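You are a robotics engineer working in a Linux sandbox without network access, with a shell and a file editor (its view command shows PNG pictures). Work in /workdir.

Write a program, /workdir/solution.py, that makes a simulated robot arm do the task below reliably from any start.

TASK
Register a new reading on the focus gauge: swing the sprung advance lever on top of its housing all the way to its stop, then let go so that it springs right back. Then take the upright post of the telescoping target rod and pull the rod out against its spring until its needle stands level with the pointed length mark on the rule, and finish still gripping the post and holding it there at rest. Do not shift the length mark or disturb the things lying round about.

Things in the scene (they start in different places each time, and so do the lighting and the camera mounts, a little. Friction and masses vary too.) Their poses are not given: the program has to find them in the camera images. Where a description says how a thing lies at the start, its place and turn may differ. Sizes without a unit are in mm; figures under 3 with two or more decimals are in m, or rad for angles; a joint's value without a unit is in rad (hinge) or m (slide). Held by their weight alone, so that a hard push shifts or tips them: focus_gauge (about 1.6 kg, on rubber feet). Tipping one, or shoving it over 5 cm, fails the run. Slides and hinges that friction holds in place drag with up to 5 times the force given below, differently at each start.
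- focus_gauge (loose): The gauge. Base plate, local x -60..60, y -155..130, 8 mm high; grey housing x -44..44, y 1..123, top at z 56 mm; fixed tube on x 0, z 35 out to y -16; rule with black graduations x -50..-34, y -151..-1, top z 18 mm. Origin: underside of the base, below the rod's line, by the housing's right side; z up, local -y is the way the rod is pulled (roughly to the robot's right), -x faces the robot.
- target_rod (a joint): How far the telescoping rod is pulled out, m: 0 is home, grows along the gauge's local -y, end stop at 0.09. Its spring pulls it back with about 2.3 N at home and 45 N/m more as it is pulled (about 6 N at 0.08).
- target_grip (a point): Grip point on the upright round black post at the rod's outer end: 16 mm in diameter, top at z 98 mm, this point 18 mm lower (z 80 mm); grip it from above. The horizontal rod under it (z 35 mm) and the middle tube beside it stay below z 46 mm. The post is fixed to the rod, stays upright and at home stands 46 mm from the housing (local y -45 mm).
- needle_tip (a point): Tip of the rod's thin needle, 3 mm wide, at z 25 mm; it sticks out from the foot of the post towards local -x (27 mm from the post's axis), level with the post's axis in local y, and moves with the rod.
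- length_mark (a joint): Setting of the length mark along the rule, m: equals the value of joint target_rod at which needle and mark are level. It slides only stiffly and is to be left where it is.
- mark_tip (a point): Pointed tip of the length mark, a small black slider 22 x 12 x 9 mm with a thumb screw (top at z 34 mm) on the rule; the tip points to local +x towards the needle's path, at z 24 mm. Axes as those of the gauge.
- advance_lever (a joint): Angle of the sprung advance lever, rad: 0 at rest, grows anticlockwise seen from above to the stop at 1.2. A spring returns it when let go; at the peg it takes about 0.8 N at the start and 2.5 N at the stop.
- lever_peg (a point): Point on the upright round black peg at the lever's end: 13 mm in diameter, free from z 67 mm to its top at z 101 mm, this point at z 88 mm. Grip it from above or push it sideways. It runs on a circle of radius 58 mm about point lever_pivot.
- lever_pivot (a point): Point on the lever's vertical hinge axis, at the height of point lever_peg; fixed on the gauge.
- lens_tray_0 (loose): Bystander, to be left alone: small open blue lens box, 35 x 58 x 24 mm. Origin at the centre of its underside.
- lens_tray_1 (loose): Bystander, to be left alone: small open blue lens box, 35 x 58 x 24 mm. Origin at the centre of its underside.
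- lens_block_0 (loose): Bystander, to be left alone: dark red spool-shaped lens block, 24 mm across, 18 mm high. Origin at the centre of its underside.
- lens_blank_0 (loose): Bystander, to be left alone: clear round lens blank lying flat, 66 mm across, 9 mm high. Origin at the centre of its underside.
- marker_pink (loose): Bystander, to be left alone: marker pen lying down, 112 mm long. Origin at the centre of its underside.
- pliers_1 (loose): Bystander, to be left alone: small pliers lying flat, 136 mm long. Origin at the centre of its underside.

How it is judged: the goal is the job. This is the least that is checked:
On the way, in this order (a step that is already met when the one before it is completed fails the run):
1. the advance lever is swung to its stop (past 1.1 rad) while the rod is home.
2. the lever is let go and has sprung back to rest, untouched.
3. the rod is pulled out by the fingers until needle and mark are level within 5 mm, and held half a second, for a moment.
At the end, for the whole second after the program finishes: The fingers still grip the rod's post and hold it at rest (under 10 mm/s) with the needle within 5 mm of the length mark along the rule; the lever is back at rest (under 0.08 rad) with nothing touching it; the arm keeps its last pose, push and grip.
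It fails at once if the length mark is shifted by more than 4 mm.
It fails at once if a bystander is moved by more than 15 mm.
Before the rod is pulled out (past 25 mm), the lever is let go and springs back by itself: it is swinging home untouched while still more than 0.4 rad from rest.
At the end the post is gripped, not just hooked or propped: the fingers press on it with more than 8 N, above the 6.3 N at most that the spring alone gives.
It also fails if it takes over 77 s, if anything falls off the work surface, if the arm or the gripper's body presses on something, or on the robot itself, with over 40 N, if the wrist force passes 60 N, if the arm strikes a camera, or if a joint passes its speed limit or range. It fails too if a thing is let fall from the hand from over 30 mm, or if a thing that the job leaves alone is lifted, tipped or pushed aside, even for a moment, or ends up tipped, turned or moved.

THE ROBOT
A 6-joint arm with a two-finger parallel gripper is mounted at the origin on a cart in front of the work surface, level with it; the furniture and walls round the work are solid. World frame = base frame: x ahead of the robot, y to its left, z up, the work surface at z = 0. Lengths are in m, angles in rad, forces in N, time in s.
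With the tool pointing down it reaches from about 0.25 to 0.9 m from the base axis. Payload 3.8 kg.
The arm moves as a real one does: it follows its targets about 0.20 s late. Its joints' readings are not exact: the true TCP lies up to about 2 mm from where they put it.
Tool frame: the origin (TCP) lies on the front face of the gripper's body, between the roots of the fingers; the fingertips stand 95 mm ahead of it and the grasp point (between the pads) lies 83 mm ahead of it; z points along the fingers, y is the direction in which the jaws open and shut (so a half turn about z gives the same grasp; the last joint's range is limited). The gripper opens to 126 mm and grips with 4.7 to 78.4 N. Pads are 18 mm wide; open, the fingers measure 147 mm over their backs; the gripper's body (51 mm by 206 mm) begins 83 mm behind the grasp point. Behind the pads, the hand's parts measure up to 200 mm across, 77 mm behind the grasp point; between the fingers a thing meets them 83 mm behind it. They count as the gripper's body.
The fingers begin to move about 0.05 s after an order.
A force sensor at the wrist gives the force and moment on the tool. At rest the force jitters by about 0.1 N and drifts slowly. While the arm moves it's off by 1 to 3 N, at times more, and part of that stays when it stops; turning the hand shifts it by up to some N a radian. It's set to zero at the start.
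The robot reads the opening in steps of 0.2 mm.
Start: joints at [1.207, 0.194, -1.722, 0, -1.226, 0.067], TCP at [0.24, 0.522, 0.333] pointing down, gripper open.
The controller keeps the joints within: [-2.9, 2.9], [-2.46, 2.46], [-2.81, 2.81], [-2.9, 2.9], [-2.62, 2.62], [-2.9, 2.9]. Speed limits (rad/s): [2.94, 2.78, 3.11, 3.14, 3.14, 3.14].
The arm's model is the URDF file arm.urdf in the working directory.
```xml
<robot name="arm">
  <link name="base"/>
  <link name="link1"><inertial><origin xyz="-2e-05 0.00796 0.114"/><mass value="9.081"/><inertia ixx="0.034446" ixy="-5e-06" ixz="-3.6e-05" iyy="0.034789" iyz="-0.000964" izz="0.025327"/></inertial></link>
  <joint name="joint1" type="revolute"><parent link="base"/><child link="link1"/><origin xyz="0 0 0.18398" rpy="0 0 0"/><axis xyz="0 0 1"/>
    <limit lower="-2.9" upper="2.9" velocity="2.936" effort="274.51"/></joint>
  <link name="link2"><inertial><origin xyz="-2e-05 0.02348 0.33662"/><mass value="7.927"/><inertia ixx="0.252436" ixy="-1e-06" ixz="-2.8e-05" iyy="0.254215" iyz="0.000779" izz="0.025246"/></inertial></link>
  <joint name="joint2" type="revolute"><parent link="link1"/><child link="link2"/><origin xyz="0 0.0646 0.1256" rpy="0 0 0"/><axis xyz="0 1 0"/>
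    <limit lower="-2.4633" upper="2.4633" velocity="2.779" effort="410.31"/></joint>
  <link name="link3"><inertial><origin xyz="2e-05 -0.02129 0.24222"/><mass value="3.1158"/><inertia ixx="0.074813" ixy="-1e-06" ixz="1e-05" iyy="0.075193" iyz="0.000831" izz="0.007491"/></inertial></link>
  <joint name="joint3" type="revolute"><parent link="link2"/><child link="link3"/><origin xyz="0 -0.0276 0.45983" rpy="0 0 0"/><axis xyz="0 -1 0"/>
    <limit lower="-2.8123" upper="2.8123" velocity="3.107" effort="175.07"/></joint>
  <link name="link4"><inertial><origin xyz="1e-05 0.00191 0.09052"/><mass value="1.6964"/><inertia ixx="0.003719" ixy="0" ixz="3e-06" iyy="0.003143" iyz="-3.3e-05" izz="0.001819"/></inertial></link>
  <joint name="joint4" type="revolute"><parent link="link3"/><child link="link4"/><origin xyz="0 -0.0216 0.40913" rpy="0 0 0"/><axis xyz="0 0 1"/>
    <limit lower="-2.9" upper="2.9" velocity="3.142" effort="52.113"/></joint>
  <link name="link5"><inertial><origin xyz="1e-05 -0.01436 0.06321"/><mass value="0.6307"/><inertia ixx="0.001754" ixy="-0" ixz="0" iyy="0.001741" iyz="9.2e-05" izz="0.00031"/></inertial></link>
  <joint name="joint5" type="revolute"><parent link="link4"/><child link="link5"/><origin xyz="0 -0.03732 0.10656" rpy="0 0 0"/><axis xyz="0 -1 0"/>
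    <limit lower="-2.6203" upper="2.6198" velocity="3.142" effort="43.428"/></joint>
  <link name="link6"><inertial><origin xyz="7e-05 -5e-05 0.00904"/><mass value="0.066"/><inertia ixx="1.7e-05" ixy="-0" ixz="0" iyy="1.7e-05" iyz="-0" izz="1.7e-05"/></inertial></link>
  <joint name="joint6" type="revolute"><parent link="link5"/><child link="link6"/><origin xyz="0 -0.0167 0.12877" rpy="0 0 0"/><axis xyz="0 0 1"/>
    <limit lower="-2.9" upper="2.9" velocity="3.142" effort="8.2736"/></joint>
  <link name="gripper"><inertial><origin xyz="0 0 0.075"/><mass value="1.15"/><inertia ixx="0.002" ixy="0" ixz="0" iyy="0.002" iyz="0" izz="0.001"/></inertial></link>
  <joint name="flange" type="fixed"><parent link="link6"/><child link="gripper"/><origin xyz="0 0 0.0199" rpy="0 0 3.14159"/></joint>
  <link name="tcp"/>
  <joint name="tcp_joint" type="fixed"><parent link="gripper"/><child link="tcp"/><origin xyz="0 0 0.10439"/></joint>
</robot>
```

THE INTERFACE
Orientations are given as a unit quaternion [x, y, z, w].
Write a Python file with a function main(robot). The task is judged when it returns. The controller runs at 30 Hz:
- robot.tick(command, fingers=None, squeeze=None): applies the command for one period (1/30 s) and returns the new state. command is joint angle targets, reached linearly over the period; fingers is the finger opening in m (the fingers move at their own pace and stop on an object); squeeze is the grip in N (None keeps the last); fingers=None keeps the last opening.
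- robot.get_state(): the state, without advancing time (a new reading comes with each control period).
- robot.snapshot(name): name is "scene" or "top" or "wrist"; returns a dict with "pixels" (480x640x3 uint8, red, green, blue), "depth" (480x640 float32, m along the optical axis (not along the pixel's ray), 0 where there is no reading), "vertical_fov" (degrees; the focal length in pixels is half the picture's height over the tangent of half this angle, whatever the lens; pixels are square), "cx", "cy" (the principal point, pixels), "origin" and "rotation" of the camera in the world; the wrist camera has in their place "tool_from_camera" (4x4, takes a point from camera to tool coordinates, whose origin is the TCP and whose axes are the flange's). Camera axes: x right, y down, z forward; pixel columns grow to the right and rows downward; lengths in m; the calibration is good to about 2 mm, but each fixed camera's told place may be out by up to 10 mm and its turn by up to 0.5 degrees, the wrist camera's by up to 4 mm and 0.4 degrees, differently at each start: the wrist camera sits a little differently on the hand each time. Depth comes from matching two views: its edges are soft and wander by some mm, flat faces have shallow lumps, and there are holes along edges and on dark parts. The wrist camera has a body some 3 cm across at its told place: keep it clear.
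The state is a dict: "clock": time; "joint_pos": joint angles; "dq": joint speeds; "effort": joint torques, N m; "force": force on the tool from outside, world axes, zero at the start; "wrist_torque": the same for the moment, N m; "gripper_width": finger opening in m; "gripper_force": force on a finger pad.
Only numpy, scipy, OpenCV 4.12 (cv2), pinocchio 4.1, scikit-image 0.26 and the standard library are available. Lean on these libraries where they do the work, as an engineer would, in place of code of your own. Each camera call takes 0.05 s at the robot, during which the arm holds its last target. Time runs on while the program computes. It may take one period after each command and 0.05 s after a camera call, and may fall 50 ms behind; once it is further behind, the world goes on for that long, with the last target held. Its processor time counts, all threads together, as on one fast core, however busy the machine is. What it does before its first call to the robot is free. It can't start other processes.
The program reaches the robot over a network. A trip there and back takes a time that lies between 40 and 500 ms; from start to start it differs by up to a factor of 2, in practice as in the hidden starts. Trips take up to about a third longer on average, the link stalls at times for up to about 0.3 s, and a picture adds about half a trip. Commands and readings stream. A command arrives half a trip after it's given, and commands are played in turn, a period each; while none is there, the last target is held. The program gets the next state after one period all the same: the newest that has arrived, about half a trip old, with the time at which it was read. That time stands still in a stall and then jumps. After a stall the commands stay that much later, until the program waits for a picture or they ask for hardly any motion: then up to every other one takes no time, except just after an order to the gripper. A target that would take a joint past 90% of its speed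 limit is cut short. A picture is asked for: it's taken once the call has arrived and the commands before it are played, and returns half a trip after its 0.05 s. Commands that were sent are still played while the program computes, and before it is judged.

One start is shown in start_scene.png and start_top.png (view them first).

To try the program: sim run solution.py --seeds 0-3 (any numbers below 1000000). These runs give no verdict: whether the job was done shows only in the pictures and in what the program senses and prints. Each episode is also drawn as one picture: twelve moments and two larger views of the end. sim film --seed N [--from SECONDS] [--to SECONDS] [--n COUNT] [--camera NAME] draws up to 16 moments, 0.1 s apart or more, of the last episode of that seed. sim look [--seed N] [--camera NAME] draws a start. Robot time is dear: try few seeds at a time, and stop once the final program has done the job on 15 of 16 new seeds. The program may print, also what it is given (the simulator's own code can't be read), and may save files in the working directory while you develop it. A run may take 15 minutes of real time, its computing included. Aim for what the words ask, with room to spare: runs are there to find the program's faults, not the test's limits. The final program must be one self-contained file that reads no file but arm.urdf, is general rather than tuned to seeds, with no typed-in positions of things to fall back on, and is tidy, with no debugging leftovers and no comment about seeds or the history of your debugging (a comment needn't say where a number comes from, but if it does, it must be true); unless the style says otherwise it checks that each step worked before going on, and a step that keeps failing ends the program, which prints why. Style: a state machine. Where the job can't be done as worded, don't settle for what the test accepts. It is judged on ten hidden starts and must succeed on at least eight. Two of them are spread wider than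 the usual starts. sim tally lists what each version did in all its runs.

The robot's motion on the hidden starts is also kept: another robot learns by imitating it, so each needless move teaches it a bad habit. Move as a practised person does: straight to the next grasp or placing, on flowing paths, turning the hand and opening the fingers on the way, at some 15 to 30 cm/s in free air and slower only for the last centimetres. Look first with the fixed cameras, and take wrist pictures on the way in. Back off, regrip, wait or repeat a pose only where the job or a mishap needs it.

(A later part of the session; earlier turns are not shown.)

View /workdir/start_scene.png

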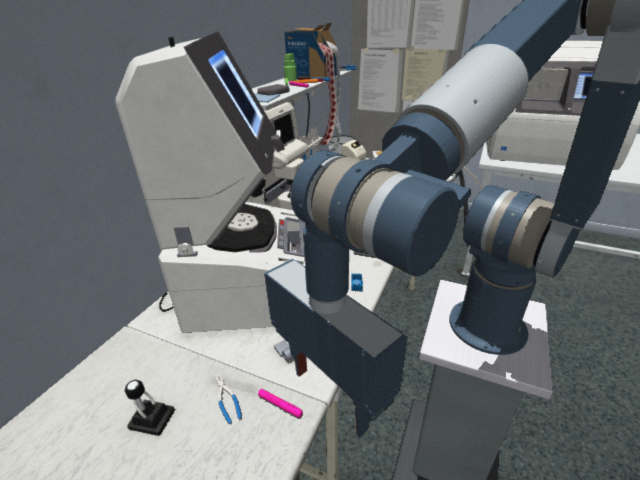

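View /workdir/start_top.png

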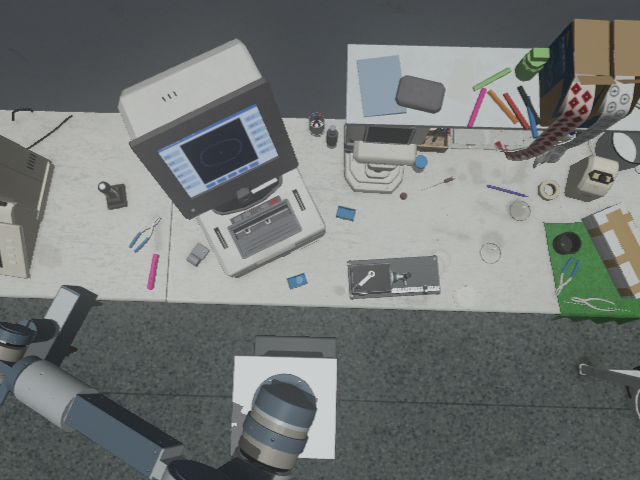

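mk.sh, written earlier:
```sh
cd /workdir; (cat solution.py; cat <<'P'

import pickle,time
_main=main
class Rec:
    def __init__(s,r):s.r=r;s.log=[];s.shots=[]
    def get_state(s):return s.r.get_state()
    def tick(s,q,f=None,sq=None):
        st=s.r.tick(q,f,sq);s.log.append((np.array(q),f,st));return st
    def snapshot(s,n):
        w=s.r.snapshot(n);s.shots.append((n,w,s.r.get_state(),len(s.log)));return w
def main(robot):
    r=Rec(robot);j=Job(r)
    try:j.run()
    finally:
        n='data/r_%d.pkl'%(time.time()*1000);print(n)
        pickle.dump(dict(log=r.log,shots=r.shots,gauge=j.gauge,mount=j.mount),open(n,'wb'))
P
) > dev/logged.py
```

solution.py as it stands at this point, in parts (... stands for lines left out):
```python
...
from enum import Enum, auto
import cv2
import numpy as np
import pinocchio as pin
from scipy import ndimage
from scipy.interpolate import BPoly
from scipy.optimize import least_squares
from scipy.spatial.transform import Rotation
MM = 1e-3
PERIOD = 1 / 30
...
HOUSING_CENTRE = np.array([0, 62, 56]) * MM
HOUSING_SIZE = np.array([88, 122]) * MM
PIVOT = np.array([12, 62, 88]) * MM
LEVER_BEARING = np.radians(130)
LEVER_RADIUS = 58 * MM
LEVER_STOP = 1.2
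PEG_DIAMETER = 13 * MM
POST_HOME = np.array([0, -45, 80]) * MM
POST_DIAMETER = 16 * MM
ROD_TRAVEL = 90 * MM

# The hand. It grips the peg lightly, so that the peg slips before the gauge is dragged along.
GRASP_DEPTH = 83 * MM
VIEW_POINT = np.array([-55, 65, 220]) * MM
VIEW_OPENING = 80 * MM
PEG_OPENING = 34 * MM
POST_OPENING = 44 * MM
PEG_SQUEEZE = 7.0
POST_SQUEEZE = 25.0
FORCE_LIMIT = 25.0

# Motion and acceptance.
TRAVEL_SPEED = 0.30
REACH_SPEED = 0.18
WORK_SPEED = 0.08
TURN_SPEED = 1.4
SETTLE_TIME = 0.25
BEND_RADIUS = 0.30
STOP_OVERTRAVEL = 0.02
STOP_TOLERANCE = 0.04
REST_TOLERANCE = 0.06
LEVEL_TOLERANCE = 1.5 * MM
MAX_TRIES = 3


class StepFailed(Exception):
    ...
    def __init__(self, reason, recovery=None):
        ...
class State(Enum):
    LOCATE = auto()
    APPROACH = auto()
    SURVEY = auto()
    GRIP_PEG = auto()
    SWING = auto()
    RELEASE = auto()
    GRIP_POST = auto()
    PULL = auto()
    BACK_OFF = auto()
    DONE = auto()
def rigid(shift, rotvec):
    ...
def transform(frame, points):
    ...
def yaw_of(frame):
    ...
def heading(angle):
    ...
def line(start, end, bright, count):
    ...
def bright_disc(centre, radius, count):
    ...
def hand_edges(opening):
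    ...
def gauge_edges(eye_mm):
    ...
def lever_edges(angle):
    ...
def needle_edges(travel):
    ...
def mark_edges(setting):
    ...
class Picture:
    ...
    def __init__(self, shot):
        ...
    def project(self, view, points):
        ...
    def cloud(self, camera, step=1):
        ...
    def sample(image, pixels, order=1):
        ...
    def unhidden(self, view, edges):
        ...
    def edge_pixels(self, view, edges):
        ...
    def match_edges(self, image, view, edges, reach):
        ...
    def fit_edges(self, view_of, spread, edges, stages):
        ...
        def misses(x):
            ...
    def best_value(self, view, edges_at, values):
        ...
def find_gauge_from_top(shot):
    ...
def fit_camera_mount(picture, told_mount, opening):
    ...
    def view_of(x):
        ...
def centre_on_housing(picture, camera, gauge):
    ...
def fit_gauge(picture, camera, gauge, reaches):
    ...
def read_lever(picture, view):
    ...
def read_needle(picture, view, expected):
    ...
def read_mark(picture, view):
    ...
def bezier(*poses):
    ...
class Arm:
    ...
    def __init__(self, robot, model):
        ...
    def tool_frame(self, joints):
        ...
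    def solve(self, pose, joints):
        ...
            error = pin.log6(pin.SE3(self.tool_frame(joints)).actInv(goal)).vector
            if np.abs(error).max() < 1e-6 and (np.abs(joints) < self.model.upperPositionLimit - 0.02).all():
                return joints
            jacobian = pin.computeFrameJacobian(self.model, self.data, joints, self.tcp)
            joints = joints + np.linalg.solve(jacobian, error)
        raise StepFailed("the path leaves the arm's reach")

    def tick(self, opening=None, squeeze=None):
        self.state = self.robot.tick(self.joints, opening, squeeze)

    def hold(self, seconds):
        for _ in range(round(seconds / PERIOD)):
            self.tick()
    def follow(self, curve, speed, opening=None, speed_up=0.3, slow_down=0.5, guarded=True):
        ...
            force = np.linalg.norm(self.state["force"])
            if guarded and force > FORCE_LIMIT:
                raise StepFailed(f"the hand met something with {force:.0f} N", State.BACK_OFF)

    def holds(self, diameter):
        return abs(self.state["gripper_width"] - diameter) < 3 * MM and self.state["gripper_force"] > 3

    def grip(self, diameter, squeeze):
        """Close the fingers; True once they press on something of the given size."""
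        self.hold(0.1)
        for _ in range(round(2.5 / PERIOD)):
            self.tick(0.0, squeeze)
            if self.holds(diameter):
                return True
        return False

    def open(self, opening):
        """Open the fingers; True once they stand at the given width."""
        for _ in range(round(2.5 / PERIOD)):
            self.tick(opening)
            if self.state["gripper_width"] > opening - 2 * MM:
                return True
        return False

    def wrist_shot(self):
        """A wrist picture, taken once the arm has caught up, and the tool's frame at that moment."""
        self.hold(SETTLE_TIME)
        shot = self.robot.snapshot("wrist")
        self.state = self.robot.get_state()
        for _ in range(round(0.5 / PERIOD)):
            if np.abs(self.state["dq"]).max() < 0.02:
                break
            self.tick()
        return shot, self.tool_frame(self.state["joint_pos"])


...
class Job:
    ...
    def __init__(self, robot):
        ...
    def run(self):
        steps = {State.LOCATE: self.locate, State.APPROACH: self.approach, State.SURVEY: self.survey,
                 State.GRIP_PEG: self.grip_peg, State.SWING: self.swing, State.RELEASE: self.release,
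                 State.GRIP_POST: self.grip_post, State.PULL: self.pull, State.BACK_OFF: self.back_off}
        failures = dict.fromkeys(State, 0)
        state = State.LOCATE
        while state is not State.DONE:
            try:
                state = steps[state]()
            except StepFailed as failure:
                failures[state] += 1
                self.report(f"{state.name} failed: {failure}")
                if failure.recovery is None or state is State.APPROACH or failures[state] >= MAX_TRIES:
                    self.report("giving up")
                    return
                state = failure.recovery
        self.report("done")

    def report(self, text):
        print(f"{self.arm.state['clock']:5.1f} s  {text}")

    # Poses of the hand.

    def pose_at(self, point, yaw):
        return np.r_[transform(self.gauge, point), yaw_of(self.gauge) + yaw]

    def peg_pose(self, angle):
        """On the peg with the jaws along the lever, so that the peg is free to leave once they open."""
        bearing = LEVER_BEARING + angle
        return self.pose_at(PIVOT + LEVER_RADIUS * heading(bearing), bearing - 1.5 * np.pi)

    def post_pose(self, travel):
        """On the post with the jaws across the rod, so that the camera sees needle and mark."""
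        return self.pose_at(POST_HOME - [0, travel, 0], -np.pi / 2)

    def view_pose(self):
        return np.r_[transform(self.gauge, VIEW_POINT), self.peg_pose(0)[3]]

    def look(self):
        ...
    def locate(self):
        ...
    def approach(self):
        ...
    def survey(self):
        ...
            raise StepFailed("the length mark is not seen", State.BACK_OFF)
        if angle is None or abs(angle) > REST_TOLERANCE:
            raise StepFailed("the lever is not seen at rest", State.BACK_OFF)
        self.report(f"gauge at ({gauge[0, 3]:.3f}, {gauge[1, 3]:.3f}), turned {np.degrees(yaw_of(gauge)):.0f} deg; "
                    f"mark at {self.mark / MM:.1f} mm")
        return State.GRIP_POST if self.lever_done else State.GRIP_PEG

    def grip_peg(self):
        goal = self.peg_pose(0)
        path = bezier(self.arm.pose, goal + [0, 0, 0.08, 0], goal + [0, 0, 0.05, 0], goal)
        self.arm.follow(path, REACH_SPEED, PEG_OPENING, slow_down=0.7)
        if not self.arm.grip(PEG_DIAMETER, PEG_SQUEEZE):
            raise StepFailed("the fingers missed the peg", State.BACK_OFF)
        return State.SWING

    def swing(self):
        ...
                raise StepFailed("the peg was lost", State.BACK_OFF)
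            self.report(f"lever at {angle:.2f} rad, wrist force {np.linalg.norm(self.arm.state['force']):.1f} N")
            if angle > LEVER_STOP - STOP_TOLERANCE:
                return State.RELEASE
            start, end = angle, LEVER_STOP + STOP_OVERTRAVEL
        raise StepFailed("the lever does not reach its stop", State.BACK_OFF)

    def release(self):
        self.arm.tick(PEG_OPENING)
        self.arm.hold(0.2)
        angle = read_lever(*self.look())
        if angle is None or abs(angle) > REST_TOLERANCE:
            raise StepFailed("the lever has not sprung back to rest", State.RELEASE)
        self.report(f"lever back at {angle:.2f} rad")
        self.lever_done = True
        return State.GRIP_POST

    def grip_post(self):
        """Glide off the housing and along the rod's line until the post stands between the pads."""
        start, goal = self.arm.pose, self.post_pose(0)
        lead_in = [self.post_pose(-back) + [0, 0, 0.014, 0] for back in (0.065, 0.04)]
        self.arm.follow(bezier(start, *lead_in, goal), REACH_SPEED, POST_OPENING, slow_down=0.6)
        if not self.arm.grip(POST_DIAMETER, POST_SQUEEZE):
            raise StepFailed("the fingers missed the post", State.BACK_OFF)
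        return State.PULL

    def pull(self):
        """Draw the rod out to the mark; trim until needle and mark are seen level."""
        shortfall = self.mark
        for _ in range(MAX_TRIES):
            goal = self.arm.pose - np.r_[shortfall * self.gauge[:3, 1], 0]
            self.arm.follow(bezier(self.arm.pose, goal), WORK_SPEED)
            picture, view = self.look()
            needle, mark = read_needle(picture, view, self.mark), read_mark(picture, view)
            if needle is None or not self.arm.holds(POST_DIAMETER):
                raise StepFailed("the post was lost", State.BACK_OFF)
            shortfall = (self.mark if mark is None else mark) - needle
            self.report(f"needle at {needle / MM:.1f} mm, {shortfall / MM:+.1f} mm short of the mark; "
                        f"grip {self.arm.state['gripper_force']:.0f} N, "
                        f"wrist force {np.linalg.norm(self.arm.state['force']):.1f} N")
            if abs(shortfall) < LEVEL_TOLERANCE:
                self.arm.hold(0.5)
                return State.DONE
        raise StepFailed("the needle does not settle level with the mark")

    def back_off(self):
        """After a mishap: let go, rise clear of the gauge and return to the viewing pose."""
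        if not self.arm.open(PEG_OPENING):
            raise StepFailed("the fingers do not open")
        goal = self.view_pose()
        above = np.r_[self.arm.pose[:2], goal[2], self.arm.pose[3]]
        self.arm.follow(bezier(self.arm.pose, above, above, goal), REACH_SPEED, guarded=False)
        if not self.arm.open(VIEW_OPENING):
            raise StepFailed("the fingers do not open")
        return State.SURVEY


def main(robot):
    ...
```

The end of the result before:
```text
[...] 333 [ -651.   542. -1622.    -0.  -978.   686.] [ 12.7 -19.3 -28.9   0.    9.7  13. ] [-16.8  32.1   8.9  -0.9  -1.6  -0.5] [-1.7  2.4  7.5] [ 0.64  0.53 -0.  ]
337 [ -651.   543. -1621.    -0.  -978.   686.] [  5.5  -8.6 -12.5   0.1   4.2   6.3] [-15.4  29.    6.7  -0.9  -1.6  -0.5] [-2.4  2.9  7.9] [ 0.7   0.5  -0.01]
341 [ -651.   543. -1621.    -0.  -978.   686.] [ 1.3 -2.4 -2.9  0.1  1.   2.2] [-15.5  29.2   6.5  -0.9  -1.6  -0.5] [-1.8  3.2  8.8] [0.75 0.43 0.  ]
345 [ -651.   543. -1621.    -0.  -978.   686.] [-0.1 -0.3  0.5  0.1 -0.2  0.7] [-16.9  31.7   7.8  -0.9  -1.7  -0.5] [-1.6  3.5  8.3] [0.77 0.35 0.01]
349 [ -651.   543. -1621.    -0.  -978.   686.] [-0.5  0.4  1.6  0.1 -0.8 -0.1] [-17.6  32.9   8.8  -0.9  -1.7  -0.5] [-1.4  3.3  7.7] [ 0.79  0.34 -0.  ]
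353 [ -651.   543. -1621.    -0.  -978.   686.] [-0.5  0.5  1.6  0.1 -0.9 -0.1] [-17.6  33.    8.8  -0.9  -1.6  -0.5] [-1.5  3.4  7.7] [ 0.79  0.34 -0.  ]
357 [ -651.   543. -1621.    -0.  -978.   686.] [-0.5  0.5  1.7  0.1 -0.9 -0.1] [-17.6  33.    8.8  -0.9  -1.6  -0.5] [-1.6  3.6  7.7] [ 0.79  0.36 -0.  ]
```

```bash
cd /workdir; python3 - <<'E'
s=open('solution.py').read()
def rep(a,b):
    global s
    assert a in s,a
    s=s.replace(a,b)
rep('''# The hand. It grips the peg lightly, so that the peg slips before the gauge is dragged along.
GRASP_DEPTH = 83 * MM
VIEW_POINT = np.array([-55, 65, 220]) * MM
''','''# The hand. It pushes the peg with the side of its closed fingers, which trail the peg on its circle.
GRASP_DEPTH = 83 * MM
PAD_WIDTH = 18 * MM
PUSH_TRAIL = np.arcsin((PAD_WIDTH + PEG_DIAMETER) / 2 / LEVER_RADIUS)
PUSH_RADIUS = 57 * MM
PUSH_RUN_UP = 0.15
VIEW_POINT = np.array([-48, 75, 220]) * MM
''')
rep("PEG_OPENING = 34","RELEASE_OPENING = 34");s=s.replace("PEG_OPENING","RELEASE_OPENING")
rep("PEG_SQUEEZE = 7.0\nPOST_SQUEEZE = 25.0","SQUEEZE = 25.0")
rep("STOP_OVERTRAVEL = 0.02","STOP_OVERTRAVEL = 0.01")
s=s.replace("GRIP_PEG","REACH_PEG").replace("self.grip_peg","self.reach_peg")
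a=s.index("    def peg_pose");b=s.index("    def post_pose")
s=s[:a]+'''    def push_pose(self, angle):
        """Behind the peg with the jaws along the radius, so that it passes between them once they open."""
        bearing = LEVER_BEARING + angle - PUSH_TRAIL
        return self.pose_at(PIVOT + PUSH_RADIUS * heading(bearing), bearing - 1.5 * np.pi)

'''+s[b:]
rep("return np.r_[transform(self.gauge, VIEW_POINT), self.peg_pose(0)[3]]","return self.pose_at(VIEW_POINT, VIEW_YAW)")
rep("VIEW_OPENING = 80","VIEW_YAW = np.radians(-140)\nVIEW_OPENING = 80")
a=s.index("    def grip_peg");b=s.index("    def release")
s=s[:a]+'''    def reach_peg(self):
        """Come down just behind the peg, closing the fingers on the way."""
        goal = self.push_pose(-PUSH_RUN_UP)
        path = bezier(self.arm.pose, goal + [0, 0, 0.08, 0], goal + [0, 0, 0.05, 0], goal)
        self.arm.follow(path, REACH_SPEED, opening=0.0)
        if not self.arm.wait_for_width(0.0):
            raise StepFailed("the fingers do not close", State.BACK_OFF)
        return State.SWING

    def swing(self):
        """Push the peg round to the stop; push on if the lever is not yet seen there."""
        start, end = -PUSH_RUN_UP, LEVER_STOP + STOP_OVERTRAVEL
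        for _ in range(MAX_TRIES):
            offset = self.arm.pose - self.push_pose(start)
            self.arm.follow(lambda s: self.push_pose(start + s * (end - start)) + offset, WORK_SPEED)
            angle = read_lever(*self.look())
            if angle is None or angle < LEVER_STOP - PUSH_TRAIL:
                raise StepFailed("the peg slipped off the fingers", State.BACK_OFF)
            self.report(f"lever at {angle:.2f} rad, wrist force {np.linalg.norm(self.arm.state['force']):.1f} N")
            if angle > LEVER_STOP - STOP_TOLERANCE:
                return State.RELEASE
            start, end = end, end + LEVER_STOP - angle
        raise StepFailed("the lever does not reach its stop", State.BACK_OFF)

'''+s[b:]
a=s.index("    def open(self");b=s.index("    def wrist_shot")
s=s[:a]+'''    def wait_for_width(self, opening):
        """Order the empty fingers to a width; True once they stand there."""
        for _ in range(round(2.5 / PERIOD)):
            self.tick(opening)
            if abs(self.state["gripper_width"] - opening) < 2 * MM:
                return True
        return False

'''+s[b:]
s=s.replace("self.arm.open(","self.arm.wait_for_width(")
rep("def grip(self, diameter, squeeze)","def grip(self, diameter)");rep("self.tick(0.0, squeeze)","self.tick(0.0)")
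rep("self.hold(0.1)","self.hold(0.15)")
rep("def tick(self, opening=None, squeeze=None)","def tick(self, opening=None)");rep("self.joints, opening, squeeze)","self.joints, opening, SQUEEZE)")
rep("POST_DIAMETER, POST_SQUEEZE)","POST_DIAMETER)")
rep("lead_in = [self.post_pose(-back) + [0, 0, 0.014, 0] for back in (0.065, 0.04)]","lead_in = self.post_pose(-0.065) + [0, 0, 0.012, 0], self.post_pose(-0.04)")
open('solution.py','w').write(s)
E
mkdir -p data/old; mv data/r_* data/old; sh dev/mk.sh; sim run dev/logged.py --seeds 5-6; cd dev;  python3 s.py 4 ../data/r_*
```

View /tmp/c.png

```text
seed 5: ran (14.43 s, 0.05 s of it while the program computed)
  peaks (forces smoothed over 0.04 s; joint_speed as a share of its limit): {'wrist_N': 8.23, 'joint_speed': 0.35}
  printed:
      5.0 s  gauge at (0.530, -0.351), turned 9 deg; mark at 43.4 mm
      8.7 s  lever at 1.16 rad, wrist force 7.0 N
      9.5 s  lever back at -0.04 rad
     12.5 s  needle at 44.1 mm, -1.4 mm short of the mark; grip 25 N, wrist force 7.6 N
     13.0 s  done
    data/r_1799216647616.pkl
seed 6: ran (14.62 s, 0.06 s of it while the program computed)
  peaks (forces smoothed over 0.04 s; joint_speed as a share of its limit): {'wrist_N': 9.95, 'joint_speed': 0.35}
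  printed:
      5.0 s  gauge at (0.496, -0.371), turned 22 deg; mark at 53.3 mm
      8.7 s  lever at 1.17 rad, wrist force 5.8 N
      9.5 s  lever back at -0.03 rad
     12.7 s  needle at 54.1 mm, -1.1 mm short of the mark; grip 25 N, wrist force 9.4 N
     13.2 s  done
    data/r_1799216646997.pkl
seed 5 drawn, picture: /workdir/pics/film_8_5.png
seed 6 drawn, picture: /workdir/pics/film_8_6.png
2 run
shot 137 5.01 [0. 0. 0.] 0.0 -0.01999999999999985 0.05331780045372679 0.00025 [-0.7 -0.4  0. ]
shot 239 8.72 [0.1 0.1 0.5] 0.0039 1.1700000000000013 None 0.00025 [ 3.2  3.7 -3.2]
shot 254 9.49 [ 0.1  0.7 -0.4] 0.0039 -0.02999999999999986 None 0.00025 [-0.4 -0.8 -0.1]
shot 342 12.68 [ 0.7  0.9 -0. ] 0.0022 None 0.05295829148928717 0.05395829148928717 [3.8 3.9 7.6]
172 6.27 [ -5.2 107.9 131.7] ang -0.340 cmd -0.420 r 49.0 F [-0.7  0.1  1.7] rad 0.4 tan 0.6 w 0.4 g 0.0
176 6.40 [ -4.1 110.4 111.4] ang -0.378 cmd -0.421 r 51.0 F [-1.1  0.4 -0.2] rad 0.8 tan 0.9 w 0.4 g 0.0
180 6.53 [ -4.4 113.7  96.7] ang -0.392 cmd -0.412 r 54.2 F [-1.5 -0.3 -0.8] rad 0.2 tan 1.5 w 0.4 g 0.0
184 6.67 [ -4.  115.5  90.7] ang -0.408 cmd -0.335 r 55.8 F [-1.  -0.4 -0.3] rad -0.1 tan 1.0 w 0.4 g 0.0
188 6.80 [ -3.6 115.8  89.5] ang -0.416 cmd -0.206 r 56.0 F [-0.4 -0.4  0.6] rad -0.3 tan 0.5 w 0.4 g 0.0
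192 6.93 [ -4.4 116.7  88.4] ang -0.406 cmd -0.074 r 57.1 F [-0.3  0.1  1.3] rad 0.1 tan 0.2 w 0.4 g 0.0
196 7.07 [ -8.5 115.9  87.1] ang -0.334 cmd 0.059 r 57.7 F [-0.7  0.7  0.8] rad 0.9 tan 0.5 w 0.4 g 0.0
200 7.20 [-14.8 112.8  86.3] ang -0.214 cmd 0.191 r 57.5 F [0.2 0.4 0.5] rad 0.2 tan -0.4 w 0.4 g 0.6
204 7.33 [-20.9 108.7  86.2] ang -0.085 cmd 0.323 r 57.1 F [-0.9  1.9  1.9] rad 2.1 tan -0.4 w 0.4 g 0.7
208 7.47 [-26.9 104.4  86.2] ang 0.044 cmd 0.455 r 57.6 F [ 0.8 -1.3  0.3] rad -1.5 tan 0.2 w 0.4 g 0.6
212 7.60 [-32.5  99.9  86.1] ang 0.167 cmd 0.587 r 58.5 F [ 1.3 -0.5  1. ] rad -1.3 tan -0.4 w 0.4 g 1.1
216 7.73 [-36.4  93.5  85.8] ang 0.296 cmd 0.719 r 57.7 F [-1.1  0.8  1.7] rad 1.4 tan -0.1 w 0.4 g 1.0
220 7.87 [-39.2  86.3  85.5] ang 0.430 cmd 0.839 r 56.6 F [-3.3  1.9  2.3] rad 3.8 tan -0.3 w 0.4 g 1.2
224 8.00 [-41.1  78.9  85.4] ang 0.565 cmd 0.914 r 55.7 F [-2.7  1.5 -0. ] rad 3.0 tan -0.6 w 0.4 g 1.3
228 8.13 [-42.3  72.   85.4] ang 0.691 cmd 0.938 r 55.2 F [-4.   1.5  1.1] rad 4.2 tan -0.8 w 0.4 g 1.3
232 8.27 [-42.6  66.6  85.3] ang 0.789 cmd 0.939 r 54.8 F [-3.1  1.2  0.2] rad 3.2 tan -0.9 w 0.4 g 1.3
236 8.40 [-42.7  63.7  85.3] ang 0.842 cmd 0.939 r 54.7 F [-2.8  1.6  0.7] rad 2.9 tan -1.5 w 0.4 g 1.3
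240 8.78 [-44.3  59.   87.5] ang 0.925 cmd 0.939 r 56.4 F [ 3.2  3.6 -3.3] rad -3.4 tan -3.5 w 0.4 g 2.2
244 8.93 [-44.6  58.8  87.5] ang 0.930 cmd 0.939 r 56.7 F [-3.4  2.4 -0.3] rad 3.3 tan -2.6 w 1.3 g 1.4
248 9.05 [-44.8  58.4  87.8] ang 0.937 cmd 0.939 r 56.9 F [-0.5 -0.6  0.3] rad 0.5 tan 0.6 w 23.0 g 0.0
252 9.18 [-44.4  57.5  88.4] ang 0.953 cmd 0.939 r 56.6 F [-0.3 -1.   0.1] rad 0.4 tan 0.9 w 33.2 g 0.0
256 9.59 [-44.5  57.4  88.4] ang 0.953 cmd 0.958 r 56.6 F [-0.5 -0.7  0.1] rad 0.5 tan 0.6 w 33.9 g 0.0
260 9.72 [-44.7  57.8  88.4] ang 0.946 cmd 1.171 r 56.8 F [-0.4 -0.5  0.1] rad 0.4 tan 0.5 w 38.6 g 0.0
264 9.86 [-44.1  57.   88.4] ang 0.962 cmd 1.682 r 56.3 F [-0.7  0.1 -0.2] rad 0.6 tan -0.2 w 43.7 g 0.0
268 9.99 [-39.4  50.   88.8] ang 1.101 cmd 2.105 r 52.8 F [-1.7  0.2 -0.6] rad 1.6 tan -0.6 w 43.9 g 0.0
272 10.12 [-27.3  35.2  88.9] ang 1.472 cmd 2.270 r 47.5 F [ 0.3 -0.6  1.1] rad 0.1 tan 0.6 w 43.9 g 0.0
276 10.26 [-14.2  16.9  87.2] ang 1.918 cmd 2.316 r 52.1 F [ 0.  -0.9  0.7] rad 0.8 tan 0.5 w 43.9 g 0.0
280 10.39 [-3. -2. 84.] ang 2.213 cmd 2.329 r 65.7 F [-1.  -0.4 -1.5] rad 0.6 tan -0.9 w 43.9 g 0.0
284 10.53 [  1.2 -20.8  81.2] ang 2.314 cmd 2.333 r 83.4 F [ 0.7 -0.4 -0.6] rad 0.3 tan 0.7 w 43.9 g 0.0
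288 10.66 [  1.6 -34.4  79.7] ang 2.336 cmd 2.333 r 96.9 F [-0.7 -1.9  0.2] rad 2.0 tan -0.5 w 43.9 g 0.0
292 10.79 [  0.7 -41.   79.5] ang 2.334 cmd 2.333 r 103.6 F [-0.8 -1.4 -0.1] rad 1.5 tan -0.6 w 43.9 g 0.0
296 10.93 [  0.3 -43.   79.7] ang 2.332 cmd 2.333 r 105.6 F [-0.6 -0.7  0.4] rad 0.7 tan -0.5 w 43.7 g 0.0
300 11.06 [  0.2 -43.7  79.9] ang 2.333 cmd 2.333 r 106.3 F [-0.6 -0.5  0.1] rad 0.5 tan -0.5 w 21.4 g 0.0
304 11.19 [  0.5 -43.9  79.9] ang 2.335 cmd 2.334 r 106.6 F [0.5 1.6 2.2] rad -1.7 tan 0.3 w 15.4 g 25.0
308 11.32 [  0.5 -43.9  79.9] ang 2.335 cmd 2.340 r 106.5 F [1.3 1.7 2.9] rad -1.8 tan 1.1 w 15.4 g 25.0
312 11.46 [  0.5 -44.7  79.9] ang 2.336 cmd 2.349 r 107.3 F [0.1 1.8 4.5] rad -1.8 tan -0.1 w 15.4 g 25.0
316 11.59 [  0.5 -48.7  79.9] ang 2.340 cmd 2.357 r 111.3 F [1.9 1.7 3. ] rad -1.9 tan 1.7 w 15.4 g 25.0
320 11.72 [  0.5 -57.4  79.9] ang 2.348 cmd 2.364 r 119.9 F [2.6 2.6 4.2] rad -2.8 tan 2.3 w 15.4 g 25.0
324 11.86 [  0.6 -67.9  79.9] ang 2.356 cmd 2.368 r 130.4 F [2.8 2.4 6.3] rad -2.6 tan 2.6 w 15.4 g 25.0
328 11.99 [  0.7 -78.3  79.9] ang 2.363 cmd 2.371 r 140.8 F [2.  2.6 6.5] rad -2.8 tan 1.8 w 15.4 g 25.0
332 12.12 [  0.8 -87.8  79.9] ang 2.369 cmd 2.371 r 150.2 F [2.7 3.4 7.6] rad -3.5 tan 2.5 w 15.4 g 25.0
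336 12.26 [  0.8 -94.4  79.9] ang 2.372 cmd 2.371 r 156.8 F [2.9 3.4 8.1] rad -3.6 tan 2.6 w 15.4 g 25.0
340 12.39 [  0.8 -97.5  79.9] ang 2.373 cmd 2.371 r 159.9 F [3.4 3.9 8.3] rad -4.2 tan 3.1 w 15.4 g 25.0
344 12.78 [  0.9 -98.5  79.9] ang 2.374 cmd 2.371 r 160.9 F [3.6 3.9 7.6] rad -4.1 tan 3.3 w 15.4 g 25.0
348 12.92 [  0.9 -98.5  80. ] ang 2.374 cmd 2.371 r 160.9 F [3.7 3.8 7.5] rad -4.0 tan 3.4 w 15.4 g 25.0
352 13.05 [  0.8 -98.5  79.9] ang 2.374 cmd 2.371 r 160.9 F [4.  3.9 7.6] rad -4.2 tan 3.7 w 15.4 g 25.0
356 13.18 [  0.8 -98.5  80. ] ang 2.374 cmd 2.371 r 160.9 F [3.6 3.8 7.6] rad -4.0 tan 3.4 w 15.4 g 25.0
shot 138 5.02 [-0.  0. -0.] 0.0 -0.01999999999999985 0.04338586757670328 0.00025 [ 0.2 -0.3 -0.2]
shot 240 8.72 [0.3 0.  0.7] 0.0048 1.1600000000000013 None 0.0005 [ 3.6  3.6 -4.8]
shot 255 9.46 [-0.1  0.7 -0. ] 0.0055 -0.03999999999999987 None 0.0005 [ 0.5 -0.3  0.3]
shot 339 12.51 [0.4 0.9 0.3] 0.0022 None 0.042699385956913624 0.043949385956913625 [2.3 3.7 6.2]
173 6.26 [ -4.1 109.5 128.8] ang -0.370 cmd -0.421 r 50.1 F [-0.1 -0.  -0.6] rad -0.0 tan 0.1 w 0.4 g 0.0
177 6.40 [ -3.6 112.2 107.4] ang -0.397 cmd -0.421 r 52.5 F [-0.  -0.7 -1.1] rad -0.7 tan 0.2 w 0.4 g 0.0
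181 6.53 [ -4.3 115.   94.5] ang -0.399 cmd -0.412 r 55.4 F [ 0.3 -0.7 -1.8] rad -0.7 tan -0.1 w 0.4 g 0.0
185 6.67 [ -3.7 116.   90.3] ang -0.415 cmd -0.335 r 56.2 F [ 0.7 -0.7 -0.1] rad -0.9 tan -0.5 w 0.4 g 0.0
189 6.80 [ -3.5 116.2  89.3] ang -0.420 cmd -0.206 r 56.4 F [-0.1 -1.1 -0. ] rad -1.1 tan 0.4 w 0.4 g 0.0
193 6.93 [ -5.7 117.5  87.3] ang -0.390 cmd -0.074 r 58.2 F [ 0.2 -0.6 -0.9] rad -0.6 tan 0.0 w 0.4 g 0.0
197 7.06 [-10.5 117.7  84.4] ang -0.314 cmd 0.059 r 60.1 F [-0.1 -0.1  0.4] rad -0.1 tan 0.1 w 0.4 g 0.0
201 7.20 [-17.1 114.5  83.5] ang -0.191 cmd 0.191 r 60.0 F [-0.2  1.6  0.3] rad 1.5 tan -0.6 w 0.4 g 0.5
205 7.33 [-23.1 110.1  83.6] ang -0.068 cmd 0.323 r 59.5 F [-0.3  1.1  0.4] rad 1.0 tan -0.4 w 0.4 g 0.5
209 7.47 [-28.4 105.   83.6] ang 0.057 cmd 0.455 r 59.0 F [1.4 0.  0.1] rad -0.9 tan -1.0 w 0.4 g 0.6
213 7.60 [-33.1  99.2  83.6] ang 0.183 cmd 0.587 r 58.5 F [ 0.1  0.7 -0.4] rad 0.3 tan -0.6 w 0.4 g 0.8
217 7.72 [-37.2  93.5  83.7] ang 0.302 cmd 0.719 r 58.4 F [ 4.1 -0.1 -2. ] rad -3.6 tan -2.1 w 0.4 g 1.3
221 7.87 [-41.5  87.2  83.9] ang 0.432 cmd 0.839 r 59.1 F [ 3.9 -0.2 -2.4] rad -3.6 tan -1.5 w 0.4 g 1.5
225 8.00 [-43.4  79.9  85.2] ang 0.560 cmd 0.914 r 58.2 F [ 0.9  2.  -2. ] rad -0.2 tan -2.1 w 0.4 g 1.0
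229 8.13 [-43.8  72.5  85.3] ang 0.686 cmd 0.938 r 56.8 F [-2.3  1.7  0.8] rad 2.6 tan -1.3 w 0.4 g 1.3
233 8.27 [-44.1  67.2  85.2] ang 0.781 cmd 0.939 r 56.3 F [-1.7  2.   0.2] rad 1.8 tan -1.8 w 0.4 g 1.4
237 8.40 [-44.2  64.5  85.2] ang 0.829 cmd 0.939 r 56.2 F [-1.2  1.6 -0.1] rad 1.3 tan -1.6 w 0.4 g 1.3
241 8.78 [-44.5  59.1  87.5] ang 0.924 cmd 0.939 r 56.6 F [ 2.9  3.5 -4.4] rad -3.1 tan -3.3 w 0.4 g 2.2
245 8.92 [-45.   58.8  87.6] ang 0.929 cmd 0.939 r 57.1 F [-2.1  1.7 -0.4] rad 2.0 tan -1.8 w 2.0 g 1.1
249 9.05 [-44.9  58.1  88.1] ang 0.942 cmd 0.939 r 57.0 F [ 0.3 -0.6  0.1] rad -0.2 tan 0.6 w 26.3 g 0.0
253 9.18 [-44.6  57.7  88.3] ang 0.948 cmd 0.939 r 56.8 F [ 0.5 -0.5  0.1] rad -0.4 tan 0.5 w 33.5 g 0.0
257 9.56 [-44.6  57.7  88.4] ang 0.948 cmd 0.958 r 56.8 F [ 0.5 -0.5  0.3] rad -0.4 tan 0.5 w 33.9 g 0.0
261 9.69 [-44.6  57.7  88.3] ang 0.949 cmd 1.172 r 56.8 F [ 0.5 -0.5  0.1] rad -0.5 tan 0.5 w 39.5 g 0.0
265 9.82 [-43.3  56.7  88.5] ang 0.968 cmd 1.683 r 55.6 F [-0.1 -0.5  0.1] rad 0.1 tan 0.5 w 43.7 g 0.0
269 9.96 [-35.6  49.9  89.2] ang 1.122 cmd 2.104 r 49.1 F [-0.9  0.7 -0.3] rad 0.6 tan -0.9 w 43.9 g 0.0
273 10.09 [-22.   35.1  89.1] ang 1.542 cmd 2.269 r 43.4 F [ 0.3 -0.   1.1] rad -0.2 tan 0.2 w 43.9 g 0.0
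277 10.22 [-10.2  17.   87.2] ang 1.985 cmd 2.315 r 50.2 F [ 1.1 -0.6 -0.9] rad 0.1 tan 1.3 w 43.9 g 0.0
281 10.36 [-2.8 -3.6 84. ] ang 2.222 cmd 2.329 r 67.2 F [-0.  -0.3  0.1] rad 0.3 tan 0.0 w 43.9 g 0.0
285 10.48 [  0.1 -21.5  81.5] ang 2.301 cmd 2.332 r 84.4 F [ 0.7 -0.9 -0.1] rad 0.8 tan 0.8 w 43.9 g 0.0
289 10.62 [  0.2 -35.5  80.1] ang 2.323 cmd 2.333 r 98.2 F [ 0.8 -0.7 -0.7] rad 0.6 tan 0.8 w 43.9 g 0.0
293 10.76 [ -0.1 -41.5  79.9] ang 2.327 cmd 2.333 r 104.2 F [ 0.9 -0.7  0. ] rad 0.6 tan 1.0 w 43.9 g 0.0
297 10.89 [ -0.  -43.3  80.2] ang 2.330 cmd 2.333 r 105.9 F [ 0.1 -0.8  0.1] rad 0.7 tan 0.2 w 43.0 g 0.0
301 11.03 [  0.2 -43.6  80.2] ang 2.332 cmd 2.333 r 106.3 F [ 0.3 -0.4  0.2] rad 0.4 tan 0.4 w 19.6 g 0.0
305 11.15 [  0.3 -43.8  80.2] ang 2.334 cmd 2.333 r 106.4 F [0.4 0.3 2.1] rad -0.3 tan 0.4 w 15.4 g 25.0
309 11.29 [  0.3 -43.8  80.2] ang 2.334 cmd 2.340 r 106.4 F [-0.4  0.9  3.4] rad -0.8 tan -0.5 w 15.4 g 25.0
313 11.43 [  0.3 -44.7  80.2] ang 2.334 cmd 2.349 r 107.4 F [0.3 2.1 3.5] rad -2.2 tan 0.1 w 15.4 g 25.0
317 11.56 [  0.3 -49.2  80.2] ang 2.339 cmd 2.357 r 111.8 F [1.6 2.6 2.4] rad -2.7 tan 1.4 w 15.4 g 25.0
321 11.69 [  0.5 -57.9  80.2] ang 2.348 cmd 2.362 r 120.5 F [0.6 2.4 5.1] rad -2.4 tan 0.3 w 15.4 g 25.0
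325 11.82 [  0.6 -68.4  80.2] ang 2.356 cmd 2.365 r 130.9 F [0.6 2.4 6.3] rad -2.5 tan 0.4 w 15.4 g 25.0
329 11.96 [  0.6 -77.8  80.2] ang 2.362 cmd 2.366 r 140.3 F [1.4 3.3 6.3] rad -3.4 tan 1.1 w 15.4 g 25.0
333 12.08 [  0.7 -84.1  80.2] ang 2.366 cmd 2.366 r 146.6 F [2.2 3.9 6.4] rad -4.0 tan 1.9 w 15.4 g 25.0
337 12.22 [  0.7 -87.5  80.2] ang 2.368 cmd 2.366 r 149.9 F [2.8 3.6 7.2] rad -3.8 tan 2.5 w 15.4 g 25.0
341 12.61 [  0.8 -88.6  80.2] ang 2.369 cmd 2.366 r 151.0 F [2.6 3.8 6. ] rad -4.0 tan 2.3 w 15.4 g 25.0
345 12.74 [  0.7 -88.6  80.2] ang 2.369 cmd 2.366 r 151.0 F [2.5 3.9 6.2] rad -4.0 tan 2.2 w 15.4 g 25.0
349 12.88 [  0.7 -88.6  80.2] ang 2.369 cmd 2.366 r 151.0 F [2.5 3.7 6.1] rad -3.9 tan 2.2 w 15.4 g 25.0
353 13.01 [  0.7 -88.6  80.2] ang 2.369 cmd 2.366 r 151.0 F [2.4 3.5 6.1] rad -3.7 tan 2.1 w 15.4 g 25.0
```

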